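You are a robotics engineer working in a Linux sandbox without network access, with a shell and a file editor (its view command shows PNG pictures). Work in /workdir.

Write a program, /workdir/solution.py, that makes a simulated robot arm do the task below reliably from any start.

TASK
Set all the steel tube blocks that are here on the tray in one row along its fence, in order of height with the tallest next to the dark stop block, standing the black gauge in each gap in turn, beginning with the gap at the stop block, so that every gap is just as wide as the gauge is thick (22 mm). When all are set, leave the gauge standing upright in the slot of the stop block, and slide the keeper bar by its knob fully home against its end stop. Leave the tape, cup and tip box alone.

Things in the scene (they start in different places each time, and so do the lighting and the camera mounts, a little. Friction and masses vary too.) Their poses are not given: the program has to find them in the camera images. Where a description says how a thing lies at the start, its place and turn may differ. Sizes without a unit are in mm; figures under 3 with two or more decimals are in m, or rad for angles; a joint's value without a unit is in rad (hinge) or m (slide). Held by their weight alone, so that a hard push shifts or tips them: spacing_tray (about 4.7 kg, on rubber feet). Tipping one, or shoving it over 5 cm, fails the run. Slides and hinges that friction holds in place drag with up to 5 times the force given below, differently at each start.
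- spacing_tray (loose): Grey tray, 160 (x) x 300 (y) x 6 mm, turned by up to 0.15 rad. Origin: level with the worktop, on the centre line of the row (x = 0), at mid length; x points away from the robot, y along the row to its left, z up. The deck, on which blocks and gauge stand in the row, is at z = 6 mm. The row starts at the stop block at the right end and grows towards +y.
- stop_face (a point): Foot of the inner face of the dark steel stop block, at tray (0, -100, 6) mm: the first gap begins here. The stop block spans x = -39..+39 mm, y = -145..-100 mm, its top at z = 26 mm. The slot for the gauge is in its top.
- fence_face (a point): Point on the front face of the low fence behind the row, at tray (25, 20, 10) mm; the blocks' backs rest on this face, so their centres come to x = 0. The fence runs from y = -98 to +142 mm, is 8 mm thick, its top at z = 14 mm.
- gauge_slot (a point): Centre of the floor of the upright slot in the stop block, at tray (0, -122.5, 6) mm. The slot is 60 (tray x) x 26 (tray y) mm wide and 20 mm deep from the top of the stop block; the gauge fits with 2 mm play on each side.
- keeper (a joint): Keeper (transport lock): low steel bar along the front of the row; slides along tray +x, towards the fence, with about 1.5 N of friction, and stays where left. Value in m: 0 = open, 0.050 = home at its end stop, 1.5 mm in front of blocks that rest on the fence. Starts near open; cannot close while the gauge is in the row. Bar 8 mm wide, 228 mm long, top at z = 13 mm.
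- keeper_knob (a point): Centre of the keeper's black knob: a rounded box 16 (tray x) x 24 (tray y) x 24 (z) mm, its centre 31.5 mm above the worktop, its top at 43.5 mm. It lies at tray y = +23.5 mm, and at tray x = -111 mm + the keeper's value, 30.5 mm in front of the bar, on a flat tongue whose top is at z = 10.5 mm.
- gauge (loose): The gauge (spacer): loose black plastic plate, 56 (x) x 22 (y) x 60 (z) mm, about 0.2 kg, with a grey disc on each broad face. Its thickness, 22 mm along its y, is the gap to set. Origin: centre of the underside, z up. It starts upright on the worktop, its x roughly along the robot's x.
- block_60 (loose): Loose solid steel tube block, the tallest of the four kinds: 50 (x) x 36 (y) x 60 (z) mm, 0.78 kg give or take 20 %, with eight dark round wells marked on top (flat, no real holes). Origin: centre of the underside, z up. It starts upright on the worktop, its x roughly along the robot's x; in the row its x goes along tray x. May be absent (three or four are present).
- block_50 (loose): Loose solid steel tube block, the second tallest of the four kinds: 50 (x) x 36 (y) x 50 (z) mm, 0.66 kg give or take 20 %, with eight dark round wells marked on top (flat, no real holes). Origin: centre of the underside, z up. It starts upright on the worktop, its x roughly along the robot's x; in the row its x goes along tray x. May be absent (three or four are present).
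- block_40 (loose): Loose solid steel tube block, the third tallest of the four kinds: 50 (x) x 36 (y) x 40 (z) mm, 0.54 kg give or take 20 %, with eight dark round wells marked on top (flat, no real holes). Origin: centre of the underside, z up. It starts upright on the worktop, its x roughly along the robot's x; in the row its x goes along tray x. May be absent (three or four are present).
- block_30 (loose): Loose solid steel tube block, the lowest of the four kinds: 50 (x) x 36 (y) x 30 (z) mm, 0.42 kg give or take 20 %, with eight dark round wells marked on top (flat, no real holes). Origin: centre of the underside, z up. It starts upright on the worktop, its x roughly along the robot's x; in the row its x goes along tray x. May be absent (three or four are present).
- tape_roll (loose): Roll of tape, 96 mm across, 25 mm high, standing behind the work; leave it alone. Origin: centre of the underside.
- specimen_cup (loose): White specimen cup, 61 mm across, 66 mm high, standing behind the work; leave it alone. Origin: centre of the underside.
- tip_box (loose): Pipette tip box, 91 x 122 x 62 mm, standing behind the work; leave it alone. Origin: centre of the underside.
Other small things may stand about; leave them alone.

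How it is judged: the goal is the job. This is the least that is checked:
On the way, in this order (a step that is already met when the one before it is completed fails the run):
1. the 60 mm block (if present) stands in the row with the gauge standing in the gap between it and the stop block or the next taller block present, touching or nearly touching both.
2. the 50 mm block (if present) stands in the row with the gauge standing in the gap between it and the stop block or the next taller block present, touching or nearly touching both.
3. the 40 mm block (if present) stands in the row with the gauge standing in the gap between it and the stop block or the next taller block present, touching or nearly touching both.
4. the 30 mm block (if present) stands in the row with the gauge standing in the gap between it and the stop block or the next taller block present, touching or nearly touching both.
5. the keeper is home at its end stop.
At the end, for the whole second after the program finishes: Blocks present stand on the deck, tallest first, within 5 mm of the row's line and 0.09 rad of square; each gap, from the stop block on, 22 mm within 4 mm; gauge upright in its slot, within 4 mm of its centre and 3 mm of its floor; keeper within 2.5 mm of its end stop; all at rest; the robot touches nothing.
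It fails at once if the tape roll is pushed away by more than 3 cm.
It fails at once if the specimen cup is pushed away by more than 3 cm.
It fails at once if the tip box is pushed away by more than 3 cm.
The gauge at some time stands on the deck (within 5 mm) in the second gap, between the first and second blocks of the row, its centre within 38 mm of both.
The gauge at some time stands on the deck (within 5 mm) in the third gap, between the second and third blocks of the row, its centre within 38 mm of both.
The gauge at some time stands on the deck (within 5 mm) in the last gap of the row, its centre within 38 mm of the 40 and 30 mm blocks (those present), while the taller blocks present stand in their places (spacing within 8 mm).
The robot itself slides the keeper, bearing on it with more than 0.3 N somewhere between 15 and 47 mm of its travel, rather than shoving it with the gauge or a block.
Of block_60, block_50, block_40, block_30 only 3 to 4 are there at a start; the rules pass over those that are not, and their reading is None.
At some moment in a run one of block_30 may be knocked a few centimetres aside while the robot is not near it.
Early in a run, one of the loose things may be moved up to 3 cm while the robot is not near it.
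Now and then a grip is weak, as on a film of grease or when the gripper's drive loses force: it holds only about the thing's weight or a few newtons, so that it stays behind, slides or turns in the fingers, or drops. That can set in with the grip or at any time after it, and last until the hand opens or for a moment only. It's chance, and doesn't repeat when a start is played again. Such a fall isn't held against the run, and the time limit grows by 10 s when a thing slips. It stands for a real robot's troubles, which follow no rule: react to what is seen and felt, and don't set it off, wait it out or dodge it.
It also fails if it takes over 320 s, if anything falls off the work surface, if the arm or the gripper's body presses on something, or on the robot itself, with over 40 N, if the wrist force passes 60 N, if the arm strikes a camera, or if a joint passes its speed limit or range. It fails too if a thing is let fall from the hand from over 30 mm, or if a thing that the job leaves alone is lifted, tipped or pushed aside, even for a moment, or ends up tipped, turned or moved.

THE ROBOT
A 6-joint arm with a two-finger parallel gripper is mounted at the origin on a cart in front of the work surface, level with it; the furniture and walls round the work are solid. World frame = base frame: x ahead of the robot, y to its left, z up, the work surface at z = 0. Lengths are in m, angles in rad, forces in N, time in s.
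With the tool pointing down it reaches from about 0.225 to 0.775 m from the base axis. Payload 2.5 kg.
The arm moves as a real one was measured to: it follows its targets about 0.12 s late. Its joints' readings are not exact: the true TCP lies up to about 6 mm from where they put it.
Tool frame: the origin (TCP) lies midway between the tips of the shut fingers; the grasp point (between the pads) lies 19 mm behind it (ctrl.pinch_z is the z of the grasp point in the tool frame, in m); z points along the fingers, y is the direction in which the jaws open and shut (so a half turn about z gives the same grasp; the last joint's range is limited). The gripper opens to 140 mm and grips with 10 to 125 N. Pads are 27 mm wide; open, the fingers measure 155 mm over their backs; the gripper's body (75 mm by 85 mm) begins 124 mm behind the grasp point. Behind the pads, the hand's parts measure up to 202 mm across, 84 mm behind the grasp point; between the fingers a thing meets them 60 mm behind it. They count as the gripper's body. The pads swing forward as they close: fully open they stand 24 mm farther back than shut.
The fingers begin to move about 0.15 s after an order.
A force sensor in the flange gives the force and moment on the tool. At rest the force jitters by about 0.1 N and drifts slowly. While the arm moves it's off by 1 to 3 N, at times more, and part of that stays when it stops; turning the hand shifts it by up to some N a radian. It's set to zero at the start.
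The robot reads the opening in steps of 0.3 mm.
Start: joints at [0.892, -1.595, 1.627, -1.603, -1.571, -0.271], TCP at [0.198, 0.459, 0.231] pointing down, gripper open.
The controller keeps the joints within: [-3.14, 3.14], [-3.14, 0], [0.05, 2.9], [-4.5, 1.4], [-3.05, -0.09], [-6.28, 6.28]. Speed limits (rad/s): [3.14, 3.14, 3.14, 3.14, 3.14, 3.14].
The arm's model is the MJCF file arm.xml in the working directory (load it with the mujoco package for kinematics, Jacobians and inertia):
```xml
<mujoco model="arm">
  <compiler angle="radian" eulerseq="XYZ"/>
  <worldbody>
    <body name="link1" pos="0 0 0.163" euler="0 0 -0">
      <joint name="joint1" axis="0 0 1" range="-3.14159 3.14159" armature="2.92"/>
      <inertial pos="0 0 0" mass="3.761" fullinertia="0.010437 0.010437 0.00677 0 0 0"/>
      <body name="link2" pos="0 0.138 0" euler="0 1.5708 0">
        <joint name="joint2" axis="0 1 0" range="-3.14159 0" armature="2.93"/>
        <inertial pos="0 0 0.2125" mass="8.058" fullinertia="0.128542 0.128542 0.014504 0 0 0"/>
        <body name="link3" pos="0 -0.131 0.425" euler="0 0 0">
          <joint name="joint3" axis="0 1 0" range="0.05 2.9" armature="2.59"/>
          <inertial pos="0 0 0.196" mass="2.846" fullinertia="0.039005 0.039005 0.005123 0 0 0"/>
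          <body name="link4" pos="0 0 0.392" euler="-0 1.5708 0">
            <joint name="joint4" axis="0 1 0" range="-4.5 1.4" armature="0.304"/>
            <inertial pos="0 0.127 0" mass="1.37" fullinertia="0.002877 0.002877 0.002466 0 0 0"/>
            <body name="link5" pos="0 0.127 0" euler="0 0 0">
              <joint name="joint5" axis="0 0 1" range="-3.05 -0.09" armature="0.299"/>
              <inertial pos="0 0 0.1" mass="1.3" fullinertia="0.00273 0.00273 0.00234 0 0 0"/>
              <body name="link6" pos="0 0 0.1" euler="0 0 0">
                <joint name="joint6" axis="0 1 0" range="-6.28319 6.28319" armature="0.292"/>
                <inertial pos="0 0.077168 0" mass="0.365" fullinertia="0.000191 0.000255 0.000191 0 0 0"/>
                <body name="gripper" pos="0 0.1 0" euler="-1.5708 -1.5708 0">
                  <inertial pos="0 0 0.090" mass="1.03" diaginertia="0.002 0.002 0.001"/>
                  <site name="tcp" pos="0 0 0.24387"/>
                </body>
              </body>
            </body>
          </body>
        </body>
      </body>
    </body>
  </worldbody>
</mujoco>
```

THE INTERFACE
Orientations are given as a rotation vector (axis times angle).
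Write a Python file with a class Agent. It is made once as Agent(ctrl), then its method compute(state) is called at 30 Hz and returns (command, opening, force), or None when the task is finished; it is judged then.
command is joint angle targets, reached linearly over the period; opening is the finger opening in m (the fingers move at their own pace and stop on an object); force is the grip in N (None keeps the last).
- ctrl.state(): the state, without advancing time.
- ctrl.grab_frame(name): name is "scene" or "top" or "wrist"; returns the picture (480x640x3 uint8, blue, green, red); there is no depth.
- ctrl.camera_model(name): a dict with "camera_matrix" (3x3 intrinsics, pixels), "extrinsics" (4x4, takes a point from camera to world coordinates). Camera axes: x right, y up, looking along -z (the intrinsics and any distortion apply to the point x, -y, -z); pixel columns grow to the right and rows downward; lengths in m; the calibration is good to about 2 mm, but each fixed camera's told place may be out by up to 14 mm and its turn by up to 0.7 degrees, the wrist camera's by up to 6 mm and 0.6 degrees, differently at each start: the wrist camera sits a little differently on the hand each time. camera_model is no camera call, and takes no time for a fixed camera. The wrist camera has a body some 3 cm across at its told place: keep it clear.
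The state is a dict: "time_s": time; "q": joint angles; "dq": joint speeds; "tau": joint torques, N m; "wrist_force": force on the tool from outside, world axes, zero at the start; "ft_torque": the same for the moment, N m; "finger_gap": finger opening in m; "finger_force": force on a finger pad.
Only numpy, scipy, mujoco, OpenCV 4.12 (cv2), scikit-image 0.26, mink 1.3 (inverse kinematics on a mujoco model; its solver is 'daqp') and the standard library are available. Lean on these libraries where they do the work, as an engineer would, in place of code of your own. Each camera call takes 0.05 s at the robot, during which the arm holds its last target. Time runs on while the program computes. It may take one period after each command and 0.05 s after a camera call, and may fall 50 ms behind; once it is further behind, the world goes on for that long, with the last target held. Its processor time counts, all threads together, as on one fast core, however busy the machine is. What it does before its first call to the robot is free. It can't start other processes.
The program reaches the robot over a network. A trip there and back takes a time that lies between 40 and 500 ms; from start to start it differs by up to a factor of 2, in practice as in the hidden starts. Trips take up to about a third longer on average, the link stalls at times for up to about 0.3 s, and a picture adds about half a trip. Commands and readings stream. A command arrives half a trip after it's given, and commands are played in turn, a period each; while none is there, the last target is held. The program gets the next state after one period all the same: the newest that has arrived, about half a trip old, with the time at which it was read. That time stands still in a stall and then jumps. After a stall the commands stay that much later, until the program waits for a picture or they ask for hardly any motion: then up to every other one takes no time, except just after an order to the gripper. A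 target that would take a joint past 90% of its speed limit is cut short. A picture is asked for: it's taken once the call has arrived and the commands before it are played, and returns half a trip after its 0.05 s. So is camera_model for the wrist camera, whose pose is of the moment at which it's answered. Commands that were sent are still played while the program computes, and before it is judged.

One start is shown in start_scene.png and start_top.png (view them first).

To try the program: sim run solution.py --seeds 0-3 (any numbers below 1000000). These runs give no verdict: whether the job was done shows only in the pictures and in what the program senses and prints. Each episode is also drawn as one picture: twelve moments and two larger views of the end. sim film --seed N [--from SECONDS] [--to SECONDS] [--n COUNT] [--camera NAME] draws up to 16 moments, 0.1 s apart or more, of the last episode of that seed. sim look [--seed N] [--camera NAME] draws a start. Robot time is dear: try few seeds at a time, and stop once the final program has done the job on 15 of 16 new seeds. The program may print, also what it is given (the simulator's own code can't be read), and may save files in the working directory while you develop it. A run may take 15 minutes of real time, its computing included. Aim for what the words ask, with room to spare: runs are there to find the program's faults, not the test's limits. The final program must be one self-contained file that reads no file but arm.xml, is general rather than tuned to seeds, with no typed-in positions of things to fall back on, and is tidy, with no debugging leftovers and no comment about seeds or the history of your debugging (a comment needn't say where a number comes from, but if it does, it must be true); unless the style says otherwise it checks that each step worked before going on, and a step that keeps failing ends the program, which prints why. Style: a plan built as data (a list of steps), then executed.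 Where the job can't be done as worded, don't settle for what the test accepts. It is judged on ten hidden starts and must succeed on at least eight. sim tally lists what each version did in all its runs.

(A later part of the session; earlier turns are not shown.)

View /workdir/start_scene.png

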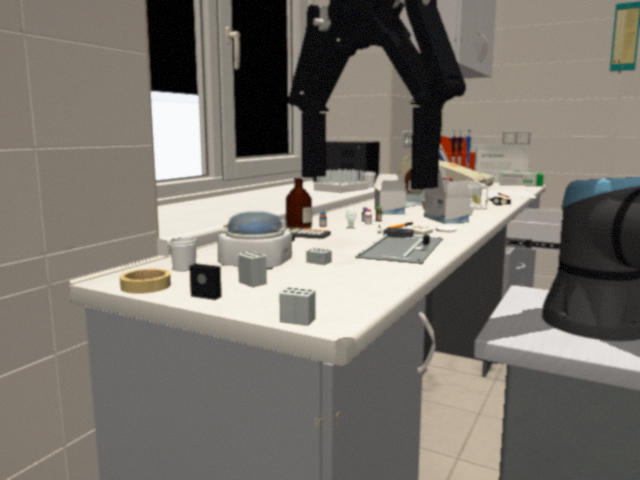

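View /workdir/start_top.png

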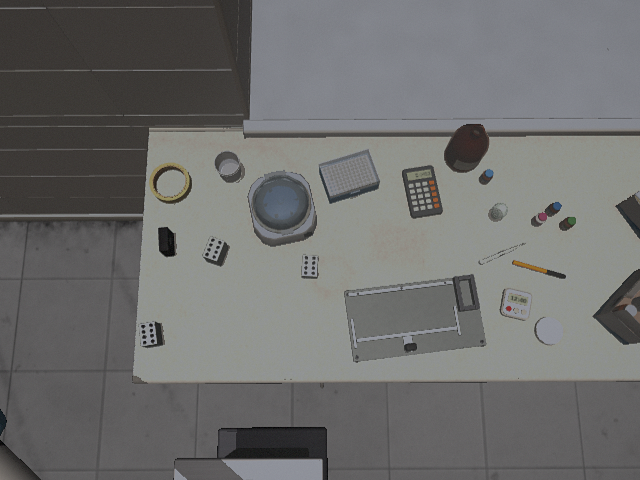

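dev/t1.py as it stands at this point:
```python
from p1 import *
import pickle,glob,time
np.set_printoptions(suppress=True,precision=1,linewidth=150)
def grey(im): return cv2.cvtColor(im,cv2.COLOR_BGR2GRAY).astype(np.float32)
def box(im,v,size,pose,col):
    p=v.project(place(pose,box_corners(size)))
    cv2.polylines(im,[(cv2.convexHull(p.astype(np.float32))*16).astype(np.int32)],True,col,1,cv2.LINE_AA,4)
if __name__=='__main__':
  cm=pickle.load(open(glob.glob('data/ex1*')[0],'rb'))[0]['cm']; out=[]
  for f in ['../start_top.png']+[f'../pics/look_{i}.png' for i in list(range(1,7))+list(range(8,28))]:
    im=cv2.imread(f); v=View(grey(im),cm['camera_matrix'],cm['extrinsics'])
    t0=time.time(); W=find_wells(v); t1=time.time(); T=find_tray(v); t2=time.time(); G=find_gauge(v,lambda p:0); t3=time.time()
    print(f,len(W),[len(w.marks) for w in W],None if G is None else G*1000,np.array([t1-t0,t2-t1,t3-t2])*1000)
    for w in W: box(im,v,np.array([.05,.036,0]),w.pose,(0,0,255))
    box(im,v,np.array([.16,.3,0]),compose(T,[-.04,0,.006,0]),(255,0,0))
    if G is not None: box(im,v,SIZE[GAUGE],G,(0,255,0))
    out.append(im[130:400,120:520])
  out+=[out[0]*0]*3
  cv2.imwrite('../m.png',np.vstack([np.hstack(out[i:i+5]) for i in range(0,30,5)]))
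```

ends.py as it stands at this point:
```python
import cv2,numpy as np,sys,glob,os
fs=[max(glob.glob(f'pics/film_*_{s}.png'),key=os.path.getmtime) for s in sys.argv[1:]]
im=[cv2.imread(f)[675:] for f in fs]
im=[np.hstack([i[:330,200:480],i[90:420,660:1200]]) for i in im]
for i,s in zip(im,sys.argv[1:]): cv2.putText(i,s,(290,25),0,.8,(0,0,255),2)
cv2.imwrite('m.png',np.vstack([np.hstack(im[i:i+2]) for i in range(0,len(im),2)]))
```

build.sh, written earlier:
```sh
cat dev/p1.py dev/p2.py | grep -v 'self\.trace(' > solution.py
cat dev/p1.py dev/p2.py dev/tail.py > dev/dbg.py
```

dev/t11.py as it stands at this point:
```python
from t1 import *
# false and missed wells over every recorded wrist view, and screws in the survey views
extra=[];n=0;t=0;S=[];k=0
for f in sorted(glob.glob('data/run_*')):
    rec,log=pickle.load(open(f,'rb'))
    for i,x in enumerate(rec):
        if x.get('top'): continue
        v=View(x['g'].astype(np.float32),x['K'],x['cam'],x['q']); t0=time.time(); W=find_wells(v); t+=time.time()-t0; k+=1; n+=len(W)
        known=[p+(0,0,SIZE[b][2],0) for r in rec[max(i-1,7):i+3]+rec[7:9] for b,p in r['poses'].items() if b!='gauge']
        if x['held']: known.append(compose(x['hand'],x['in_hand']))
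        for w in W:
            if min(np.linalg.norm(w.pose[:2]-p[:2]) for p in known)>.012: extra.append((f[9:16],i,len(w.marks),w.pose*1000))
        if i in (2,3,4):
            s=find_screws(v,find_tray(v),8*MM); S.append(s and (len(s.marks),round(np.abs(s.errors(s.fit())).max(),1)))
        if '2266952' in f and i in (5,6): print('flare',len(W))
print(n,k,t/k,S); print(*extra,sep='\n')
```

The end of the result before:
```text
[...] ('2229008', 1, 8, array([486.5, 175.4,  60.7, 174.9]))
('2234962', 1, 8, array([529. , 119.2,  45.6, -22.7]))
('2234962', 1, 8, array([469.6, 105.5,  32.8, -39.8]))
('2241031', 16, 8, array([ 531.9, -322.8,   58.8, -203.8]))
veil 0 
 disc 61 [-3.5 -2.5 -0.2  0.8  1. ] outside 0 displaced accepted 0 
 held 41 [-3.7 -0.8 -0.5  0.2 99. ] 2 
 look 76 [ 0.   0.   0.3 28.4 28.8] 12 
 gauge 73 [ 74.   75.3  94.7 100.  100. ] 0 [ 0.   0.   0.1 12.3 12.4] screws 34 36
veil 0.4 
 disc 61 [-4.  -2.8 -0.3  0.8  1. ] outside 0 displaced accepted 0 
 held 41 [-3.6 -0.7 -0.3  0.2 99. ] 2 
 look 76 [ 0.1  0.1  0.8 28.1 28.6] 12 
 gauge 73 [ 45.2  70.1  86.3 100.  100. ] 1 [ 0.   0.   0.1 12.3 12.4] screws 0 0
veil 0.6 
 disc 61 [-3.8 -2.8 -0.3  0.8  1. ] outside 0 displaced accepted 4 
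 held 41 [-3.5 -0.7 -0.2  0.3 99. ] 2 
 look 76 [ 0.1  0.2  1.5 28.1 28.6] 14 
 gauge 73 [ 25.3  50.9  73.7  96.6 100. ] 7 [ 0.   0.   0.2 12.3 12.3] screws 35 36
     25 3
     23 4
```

```bash
cd /workdir/dev; python - <<'E'
from t1 import *
rec,log=pickle.load(open(glob.glob('data/run_2266952*')[0],'rb'))
for i in (2,3,4):
    x=rec[i]; v=View(x['g'].astype(np.float32),x['K'],x['cam'],x['q']); T=find_tray(v); s=find_screws(v,rec[8]['tray'],8*MM); print(T*1000,x['tray']*1000,s and len(s.marks))
E
```

```text
[ 520.  -263.6    0.    20. ] [ 525.  -252.5    0.    -0. ] 5
[ 517.5 -262.     0.    20. ] [ 525.  -252.5    0.    -0. ] 3
[ 515.  -262.1    0.    40. ] [ 525.  -252.5    0.    -0. ] 4
```

```bash
cd /workdir; sed -i 's/find_tray(view), 8 \* MM/find_tray(view), 13 * MM/' dev/p2.py; sed -i 's/find_tray(v),8\*MM/find_tray(v),13*MM/' dev/t11.py; (cd dev; python t11.py | sed 's/np.float64//g' | sed -n 3p); sh build.sh; awk 'length>120' solution.py; md5sum solution.py; sim run solution.py --seeds 2000,3000,3001,3002 | grep -v drawn
```

```text
1040 569 0.016869862175993424 [(5, (0.8)), (5, (0.4)), None, (5, (0.1)), (5, (0.4)), (5, (0.5)), (5, (0.3)), (5, (0.4)), (5, (0.7)), (5, (0.3)), (4, (0.2)), (5, (0.5)), (5, (0.3)), (5, (0.1)), (5, (0.1)), (5, (0.5)), (4, (1.0)), (4, (0.3)), (5, (0.4)), (4, (0.1)), (5, (1.0)), (5, (0.3)), (5, (0.7)), (5, (1.1)), (5, (0.3)), (4, (0.2)), (5, (0.3)), (5, (0.3)), (4, (0.2)), (5, (0.4)), (5, (0.3)), (5, (0.0)), (5, (0.1)), (5, (0.4)), (3, (0.3)), (4, (0.9))]
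99964a1737d3032e0312b6e65328a4b7  solution.py
seed 2000: ran (157.32 s, 1.43 s of it while the program computed)
  peaks (forces smoothed over 0.04 s; joint_speed as a share of its limit): {'wrist_N': 17.2, 'joint_speed': 0.46}
  printed:
    [ 10.5 s] Found block_60, block_50, block_40, block_30.
    [ 45.6 s] block_60 set, gap 21.8 mm.
    [ 78.6 s] block_50 set, gap 22.2 mm.
    [104.1 s] block_40 set, gap 22.3 mm.
    [128.6 s] block_30 set, gap 22.1 mm.
    [156.0 s] Done: the row is set, the gauge stowed and the keeper home.
seed 3000: ran (146.35 s, 1.38 s of it while the program computed)
  peaks (forces smoothed over 0.04 s; joint_speed as a share of its limit): {'wrist_N': 10.08, 'joint_speed': 0.5}
  printed:
    [ 10.5 s] Found block_60, block_50, block_30.
    [ 17.5 s] Stand(thing='gauge', after=None, slack=0.0): gauge is not between the fingers.
    [ 40.8 s] Stand(thing='block_60', after=None, slack=0.0): block_60 is not between the fingers.
    [ 60.9 s] block_60 set, gap 22.2 mm.
    [ 95.1 s] block_50 set, gap 22.3 mm.
    [121.6 s] block_30 set, gap 22.2 mm.
    [145.0 s] Done: the row is set, the gauge stowed and the keeper home.
seed 3001: ran (178.32 s, 1.19 s of it while the program computed)
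  peaks (forces smoothed over 0.04 s; joint_speed as a share of its limit): {'wrist_N': 9.94, 'joint_speed': 0.46}
  printed:
    [ 10.7 s] Found block_60, block_50, block_40, block_30.
    [ 37.1 s] Stand(thing='block_60', after=None, slack=0.0): block_60 is not between the fingers.
    [ 60.3 s] block_60 set, gap 22.1 mm.
    [ 94.7 s] block_50 set, gap 22.2 mm.
    [120.2 s] block_40 set, gap 22.3 mm.
    [146.5 s] block_30 set, gap 22.2 mm.
    [149.5 s] Stow(): gauge is not between the fingers.
    [177.0 s] Done: the row is set, the gauge stowed and the keeper home.
seed 3002: ran (158.42 s, 1.27 s of it while the program computed)
  peaks (forces smoothed over 0.04 s; joint_speed as a share of its limit): {'wrist_N': 15.52, 'joint_speed': 0.46}
  printed:
    [ 13.1 s] Found block_60, block_50, block_40.
    [ 37.8 s] Stand(thing='block_60', after=None, slack=0.0): block_60 is not between the fingers.
    [ 59.9 s] block_60 set, gap 22.1 mm.
    [ 84.8 s] Stand(thing='block_50', after='block_60', slack=0.0): block_50 is not between the fingers.
    [104.8 s] block_50 set, gap 22.2 mm.
    [131.9 s] block_40 set, gap 22.2 mm.
    [157.1 s] Done: the row is set, the gauge stowed and the keeper home.
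4 run
```

```bash
cd /workdir; for r in 3003-3006 3007-3010 3011-3015; do sim run solution.py --seeds $r; done > f3.txt; grep -v 'drawn\|printed' f3.txt | sed 's/(forces smoothed.*limit)//'
```

```text
seed 3003: ran (127.52 s, 1.51 s of it while the program computed)
  peaks : {'wrist_N': 15.1, 'joint_speed': 0.46}
    [ 11.3 s] Found block_50, block_40, block_30.
    [ 46.3 s] block_50 set, gap 22.3 mm.
    [ 73.2 s] block_40 set, gap 22.4 mm.
    [100.1 s] block_30 set, gap 22.2 mm.
    [126.2 s] Done: the row is set, the gauge stowed and the keeper home.
seed 3004: ran (150.82 s, 1.62 s of it while the program computed)
  peaks : {'wrist_N': 13.92, 'joint_speed': 0.46}
    [  9.9 s] Found block_60, block_50, block_40, block_30.
    [ 43.6 s] block_60 set, gap 22.2 mm.
    [ 75.4 s] block_50 set, gap 22.3 mm.
    [100.6 s] block_40 set, gap 22.2 mm.
    [124.8 s] block_30 set, gap 22.2 mm.
    [149.5 s] Done: the row is set, the gauge stowed and the keeper home.
seed 3005: ran (162.73 s, 1.59 s of it while the program computed)
  peaks : {'wrist_N': 15.22, 'joint_speed': 0.48}
    [ 10.3 s] Found block_60, block_50, block_40, block_30.
    [ 42.5 s] block_60 set, gap 22.1 mm.
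    [ 77.7 s] block_50 set, gap 22.4 mm.
    [104.6 s] block_40 set, gap 22.2 mm.
    [129.9 s] block_30 set, gap 22.2 mm.
    [133.0 s] Stow(): gauge is not between the fingers.
    [161.4 s] Done: the row is set, the gauge stowed and the keeper home.
seed 3006: ran (137.63 s, 1.37 s of it while the program computed)
  peaks : {'wrist_N': 11.44, 'joint_speed': 0.46}
    [ 10.6 s] Found block_60, block_40, block_30.
    [ 45.7 s] block_60 set, gap 22.2 mm.
    [ 81.1 s] block_40 set, gap 22.3 mm.
    [ 84.0 s] Stand(thing='gauge', after='block_40', slack=0.0): gauge is not between the fingers.
    [112.2 s] block_30 set, gap 22.2 mm.
    [136.3 s] Done: the row is set, the gauge stowed and the keeper home.
4 run
seed 3007: ran (147.87 s, 1.38 s of it while the program computed)
  peaks : {'wrist_N': 11.71, 'joint_speed': 0.46}
    [ 10.1 s] Found block_60, block_50, block_30.
    [ 24.5 s] Stand(thing='gauge', after=None, slack=0.0): gauge has slipped in the fingers.
    [ 44.2 s] Stand(thing='block_60', after=None, slack=0.0): block_60 is not between the fingers.
    [ 63.5 s] block_60 set, gap 22.2 mm.
    [ 97.3 s] block_50 set, gap 22.2 mm.
    [123.3 s] block_30 set, gap 22.3 mm.
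    [146.5 s] Done: the row is set, the gauge stowed and the keeper home.
seed 3008: ran (175.71 s, 1.8 s of it while the program computed)
  peaks : {'wrist_N': 14.74, 'joint_speed': 0.46}
    [ 10.9 s] Found block_60, block_50, block_40, block_30.
    [ 25.5 s] Stand(thing='gauge', after=None, slack=0.0): gauge has slipped in the fingers.
    [ 37.2 s] Stand(thing='gauge', after=None, slack=0.0): gauge has slipped in the fingers.
    [ 38.2 s] While putting gauge down: gauge is not between the fingers.
    [ 65.2 s] block_60 set, gap 22.1 mm.
    [ 97.7 s] block_50 set, gap 22.3 mm.
    [122.4 s] block_40 set, gap 22.2 mm.
    [148.0 s] block_30 set, gap 22.2 mm.
    [174.4 s] Done: the row is set, the gauge stowed and the keeper home.
seed 3009: ran (143.5 s, 1.68 s of it while the program computed)
  peaks : {'wrist_N': 18.77, 'joint_speed': 0.5}
    [ 10.1 s] Found block_60, block_50, block_40.
    [ 17.5 s] Stand(thing='gauge', after=None, slack=0.0): gauge is not between the fingers.
    [ 24.0 s] Stand(thing='gauge', after=None, slack=0.0): gauge is not between the fingers.
    [ 58.1 s] block_60 set, gap 22.3 mm.
    [ 92.0 s] block_50 set, gap 22.3 mm.
    [117.3 s] block_40 set, gap 22.2 mm.
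    [142.2 s] Done: the row is set, the gauge stowed and the keeper home.
seed 3010: ran (156.27 s, 1.48 s of it while the program computed)
  peaks : {'wrist_N': 13.06, 'joint_speed': 0.5}
    [ 10.3 s] Found block_60, block_50, block_40, block_30.
    [ 47.7 s] block_60 set, gap 22.2 mm.
    [ 81.4 s] block_50 set, gap 22.2 mm.
    [106.8 s] block_40 set, gap 22.3 mm.
    [130.6 s] block_30 set, gap 22.2 mm.
    [154.9 s] Done: the row is set, the gauge stowed and the keeper home.
4 run
seed 3011: ran (158.67 s, 1.46 s of it while the program computed)
  peaks : {'wrist_N': 7.82, 'joint_speed': 0.46}
    [ 10.8 s] Found block_60, block_50, block_40, block_30.
    [ 44.8 s] block_60 set, gap 22.1 mm.
    [ 80.1 s] block_50 set, gap 22.2 mm.
    [106.8 s] block_40 set, gap 22.2 mm.
    [131.6 s] block_30 set, gap 22.2 mm.
    [157.3 s] Done: the row is set, the gauge stowed and the keeper home.
seed 3012: ran (211.47 s, 2.74 s of it while the program computed)
  peaks : {'wrist_N': 12.58, 'joint_speed': 0.46}
    [  9.8 s] Found block_60, block_50, block_40, block_30.
    [ 41.5 s] block_60 set, gap 22.2 mm.
    [ 74.7 s] block_50 set, gap 22.2 mm.
    [ 99.6 s] block_40 set, gap 22.1 mm.
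    [124.0 s] block_30 set, gap 22.0 mm.
    [135.1 s] Stow(): the gauge is not in its slot.
    [153.6 s] Stow(): the gauge is not in its slot.
    [172.0 s] Stow(): the gauge is not in its slot.
    [190.5 s] Stow(): the gauge is not in its slot.
    [208.9 s] Stow(): the gauge is not in its slot.
    [210.1 s] Stopped: Stow() failed 5 times.
seed 3013: ran (158.27 s, 1.57 s of it while the program computed)
  peaks : {'wrist_N': 10.78, 'joint_speed': 0.46}
    [ 13.5 s] Found block_60, block_50, block_40, block_30.
    [ 48.0 s] block_60 set, gap 22.2 mm.
    [ 81.3 s] block_50 set, gap 22.2 mm.
    [107.3 s] block_40 set, gap 22.2 mm.
    [132.0 s] block_30 set, gap 22.0 mm.
    [156.9 s] Done: the row is set, the gauge stowed and the keeper home.
seed 3014: ran (144.87 s, 1.67 s of it while the program computed)
  peaks : {'wrist_N': 14.52, 'joint_speed': 0.46}
    [ 10.5 s] Found block_60, block_40, block_30.
    [ 37.6 s] Stand(thing='block_60', after=None, slack=0.0): block_60 is not between the fingers.
    [ 57.9 s] block_60 set, gap 22.2 mm.
    [ 94.2 s] block_40 set, gap 22.2 mm.
    [118.7 s] block_30 set, gap 22.2 mm.
    [143.5 s] Done: the row is set, the gauge stowed and the keeper home.
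seed 3015: ran (136.32 s, 1.21 s of it while the program computed)
  peaks : {'wrist_N': 11.13, 'joint_speed': 0.5}
    [ 11.0 s] Found block_60, block_50, block_30.
    [ 47.5 s] block_60 set, gap 22.2 mm.
    [ 83.2 s] block_50 set, gap 22.3 mm.
    [110.1 s] block_30 set, gap 22.3 mm.
    [135.0 s] Done: the row is set, the gauge stowed and the keeper home.
5 run
```

```bash
cd /workdir; python ends.py $(seq 3000 3007); cp m.png e1.png; python ends.py $(seq 3008 3015); cp m.png e2.png; sim film --seed 3012 --from 131 --to 138.5 --n 12 --camera wrist; sim film --seed 3008 --from 22 --to 38.5 --n 16 --camera wrist; sim tally; md5sum solution.py
```

View /workdir/e1.png

View /workdir/e2.png

View /workdir/pics/part_5_3012.png

```text
picture: /workdir/pics/part_5_3012.png
picture: /workdir/pics/part_6_3008.png
versions 1-2: 2 runs
version 3, dev/dbg.py: 1 runs, on seeds 2; peak wrist force 27 N, highest fall 0 mm, largest shift of a thing to be left alone 0 mm
version 4, dev/dbg.py: 3 runs, on seeds 20-22; peak wrist force 24 N, highest fall 0 mm, largest shift of a thing to be left alone 0 mm
version 5, dev/dbg.py: 4 runs, on seeds 13-14,23,25; peak wrist force 13 N, highest fall 0 mm, largest shift of a thing to be left alone 0 mm
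version 6, dev/injA.py: 1 runs, on seeds 21; peak wrist force 11 N, highest fall 19 mm, largest shift of a thing to be left alone 0 mm
version 7, dev/injB.py: 1 runs, on seeds 23; peak wrist force 60 N, highest fall 1 mm, largest shift of a thing to be left alone 0 mm
version 8, dev/injA.py: 1 runs, on seeds 21; peak wrist force 15 N, highest fall 30 mm, largest shift of a thing to be left alone 0 mm
version 9, dev/injB.py: 1 runs, on seeds 23; peak wrist force 28 N, highest fall 18 mm, largest shift of a thing to be left alone 0 mm
version 10, dev/injC.py: 1 runs, on seeds 111; peak wrist force 8 N, highest fall 0 mm, largest shift of a thing to be left alone 0 mm
version 11, solution.py: 4 runs, on seeds 1000-1003; peak wrist force 41 N, highest fall 1 mm, largest shift of a thing to be left alone 0 mm
version 12, solution.py: 8 runs, on seeds 2000-2007; peak wrist force 20 N, highest fall 12 mm, largest shift of a thing to be left alone 0 mm
version 13, dev/short.py: 1 runs, on seeds 2000; peak wrist force 3 N, highest fall 0 mm, largest shift of a thing to be left alone 0 mm
version 14, solution.py as it stands: 17 runs, on seeds 2000,3000-3015; peak wrist force 19 N, highest fall 8 mm, largest shift of a thing to be left alone 0 mm
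99964a1737d3032e0312b6e65328a4b7  solution.py
```

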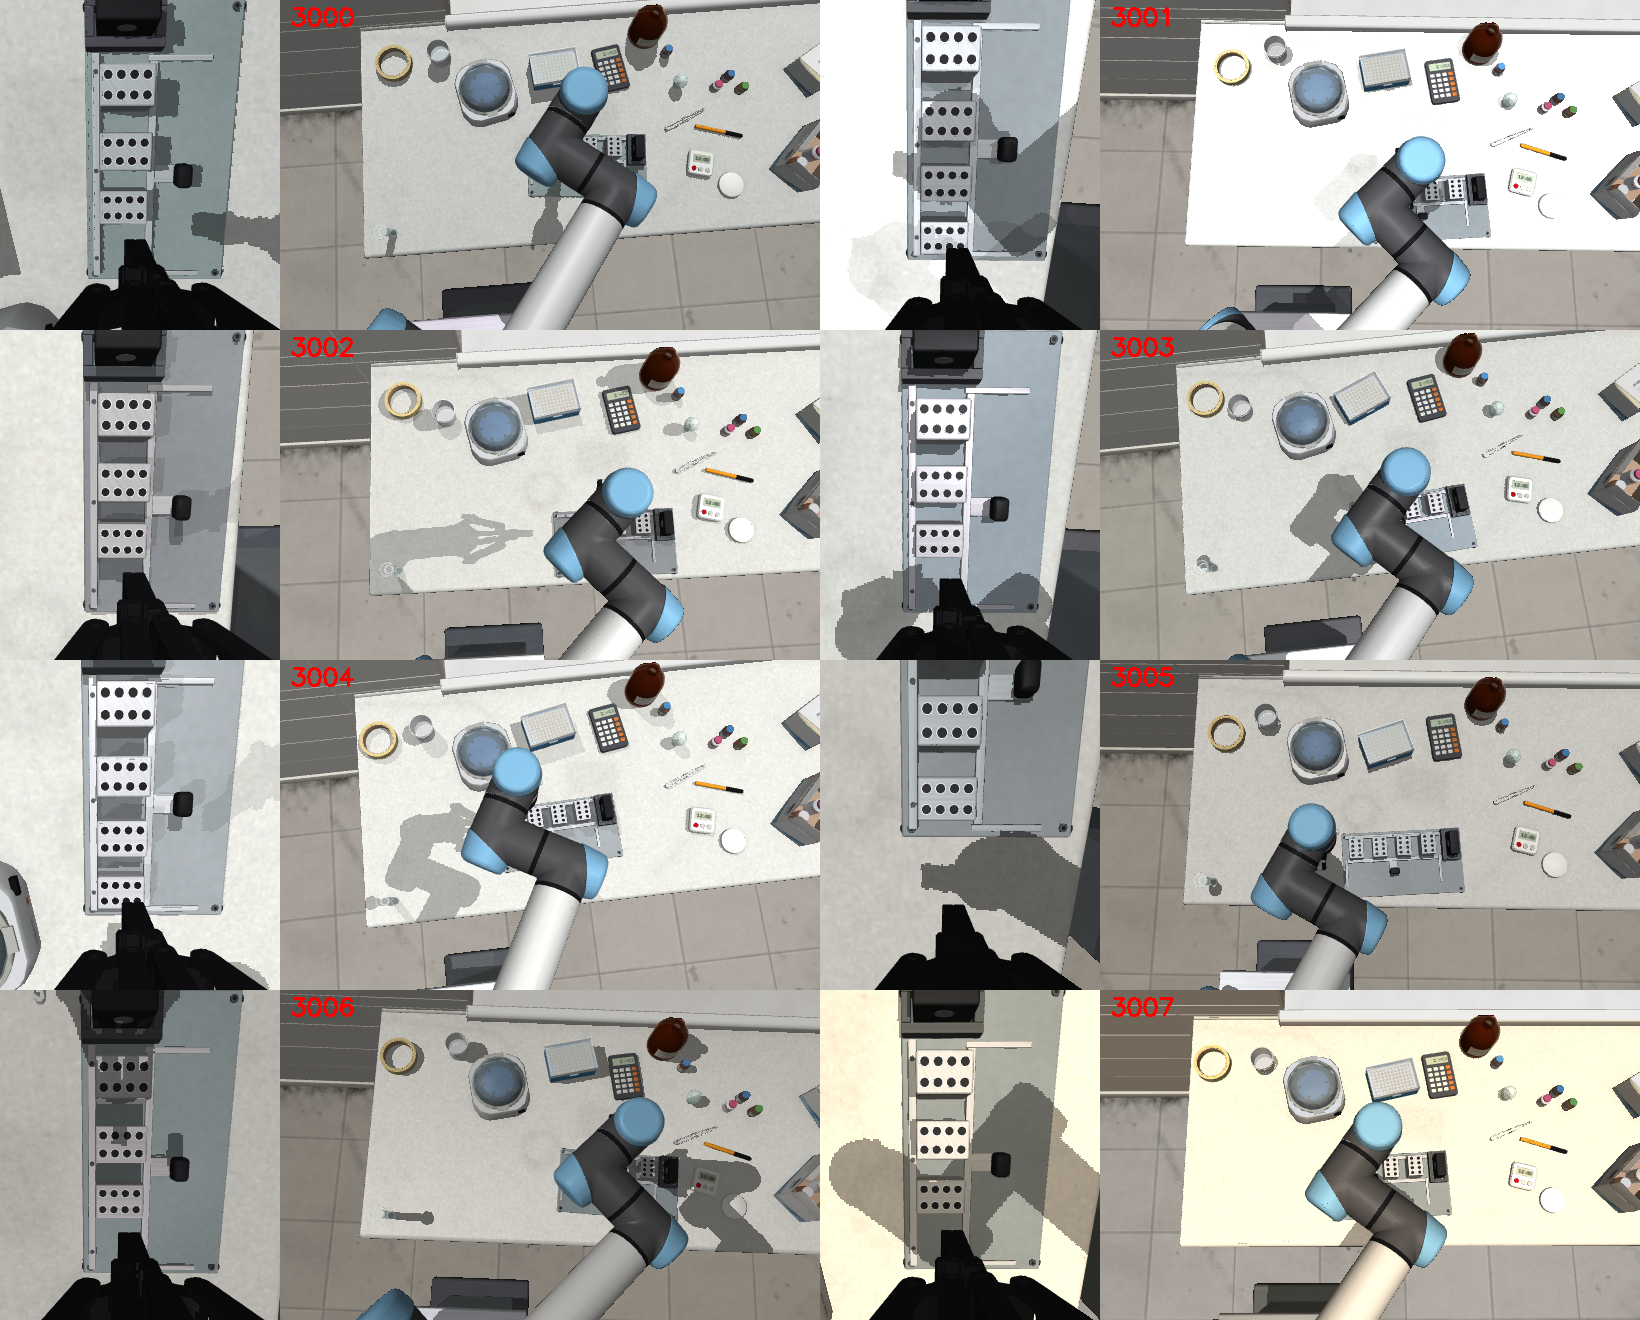

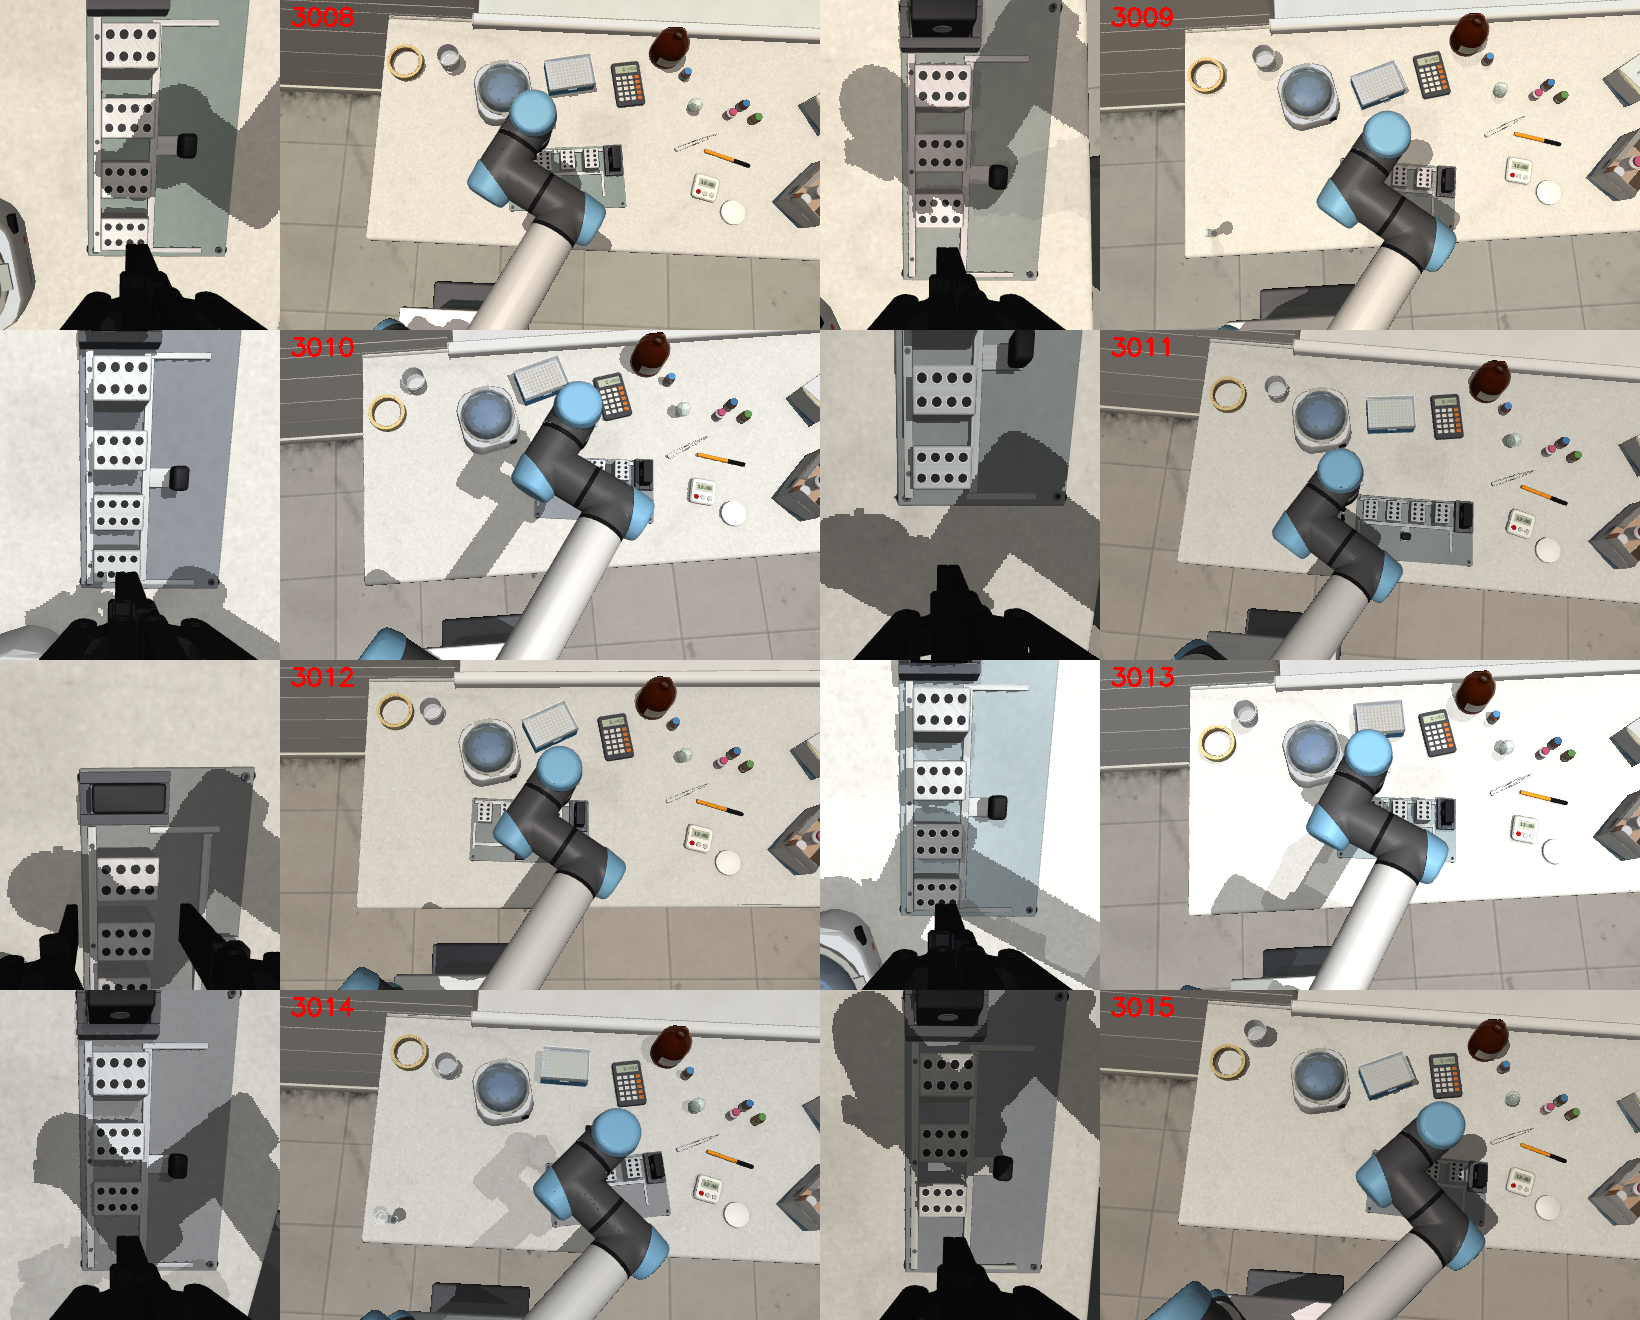

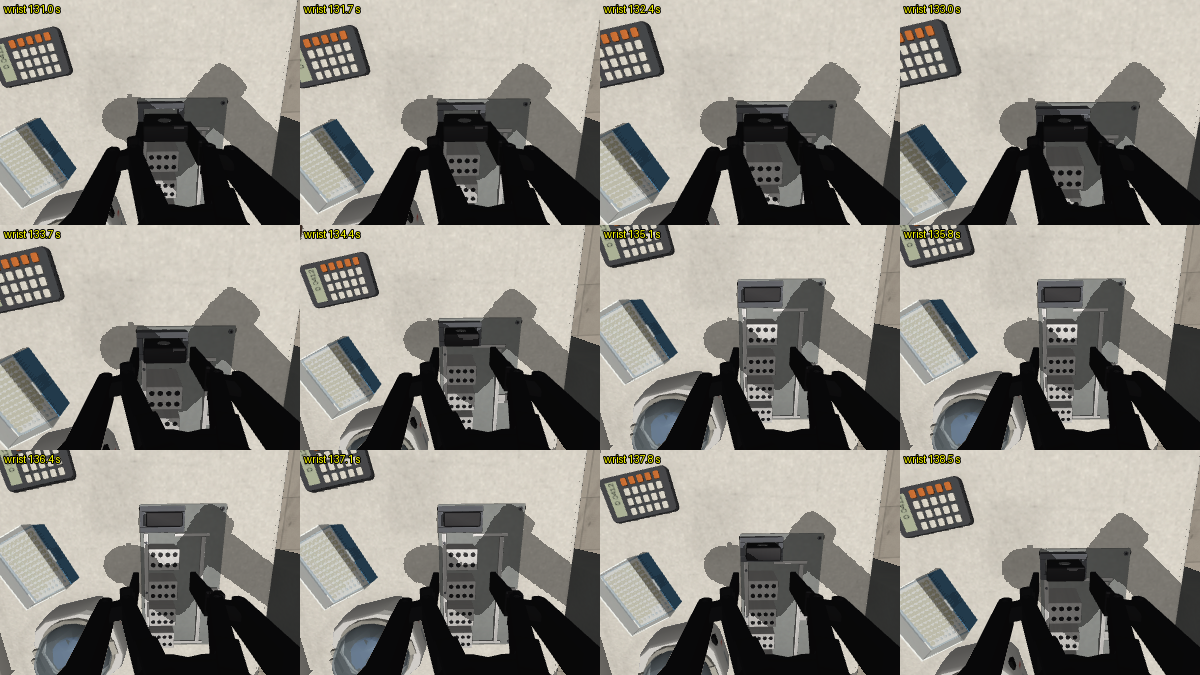

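```bash
cd /workdir; grep -n -i 'trace\|seed\|debug\|pickle\|open(\|imwrite' solution.py; grep -n 'print(\|from_xml' solution.py; md5sum solution.py
```

```text
92:def footprint(size):
465:        self.model = mujoco.MjModel.from_xml_path("arm.xml")
614:        print(f"[{self.state['time_s']:5.1f} s] {text}")
691:        return distance_to_box(place(self.poses[block], footprint(SIZE[block])), *space).min() < 0
732:        x, y, _ = place(relative(self.tray, pose), footprint(size)).T
733:        off_tray = distance_to_box(place(pose, footprint(size)), *self.tray_box(TRAY_X, TRAY_Y, DECK)).min() > 14 * MM
880:        room = footprint(SIZE[thing] + (8 * MM, 32 * MM, 0))
914:        rim = footprint(SIZE[self.held] + (2 * PAD_THICKNESS, 2 * PAD_THICKNESS if self.grip[3] else 0, 0))
99964a1737d3032e0312b6e65328a4b7  solution.py
```

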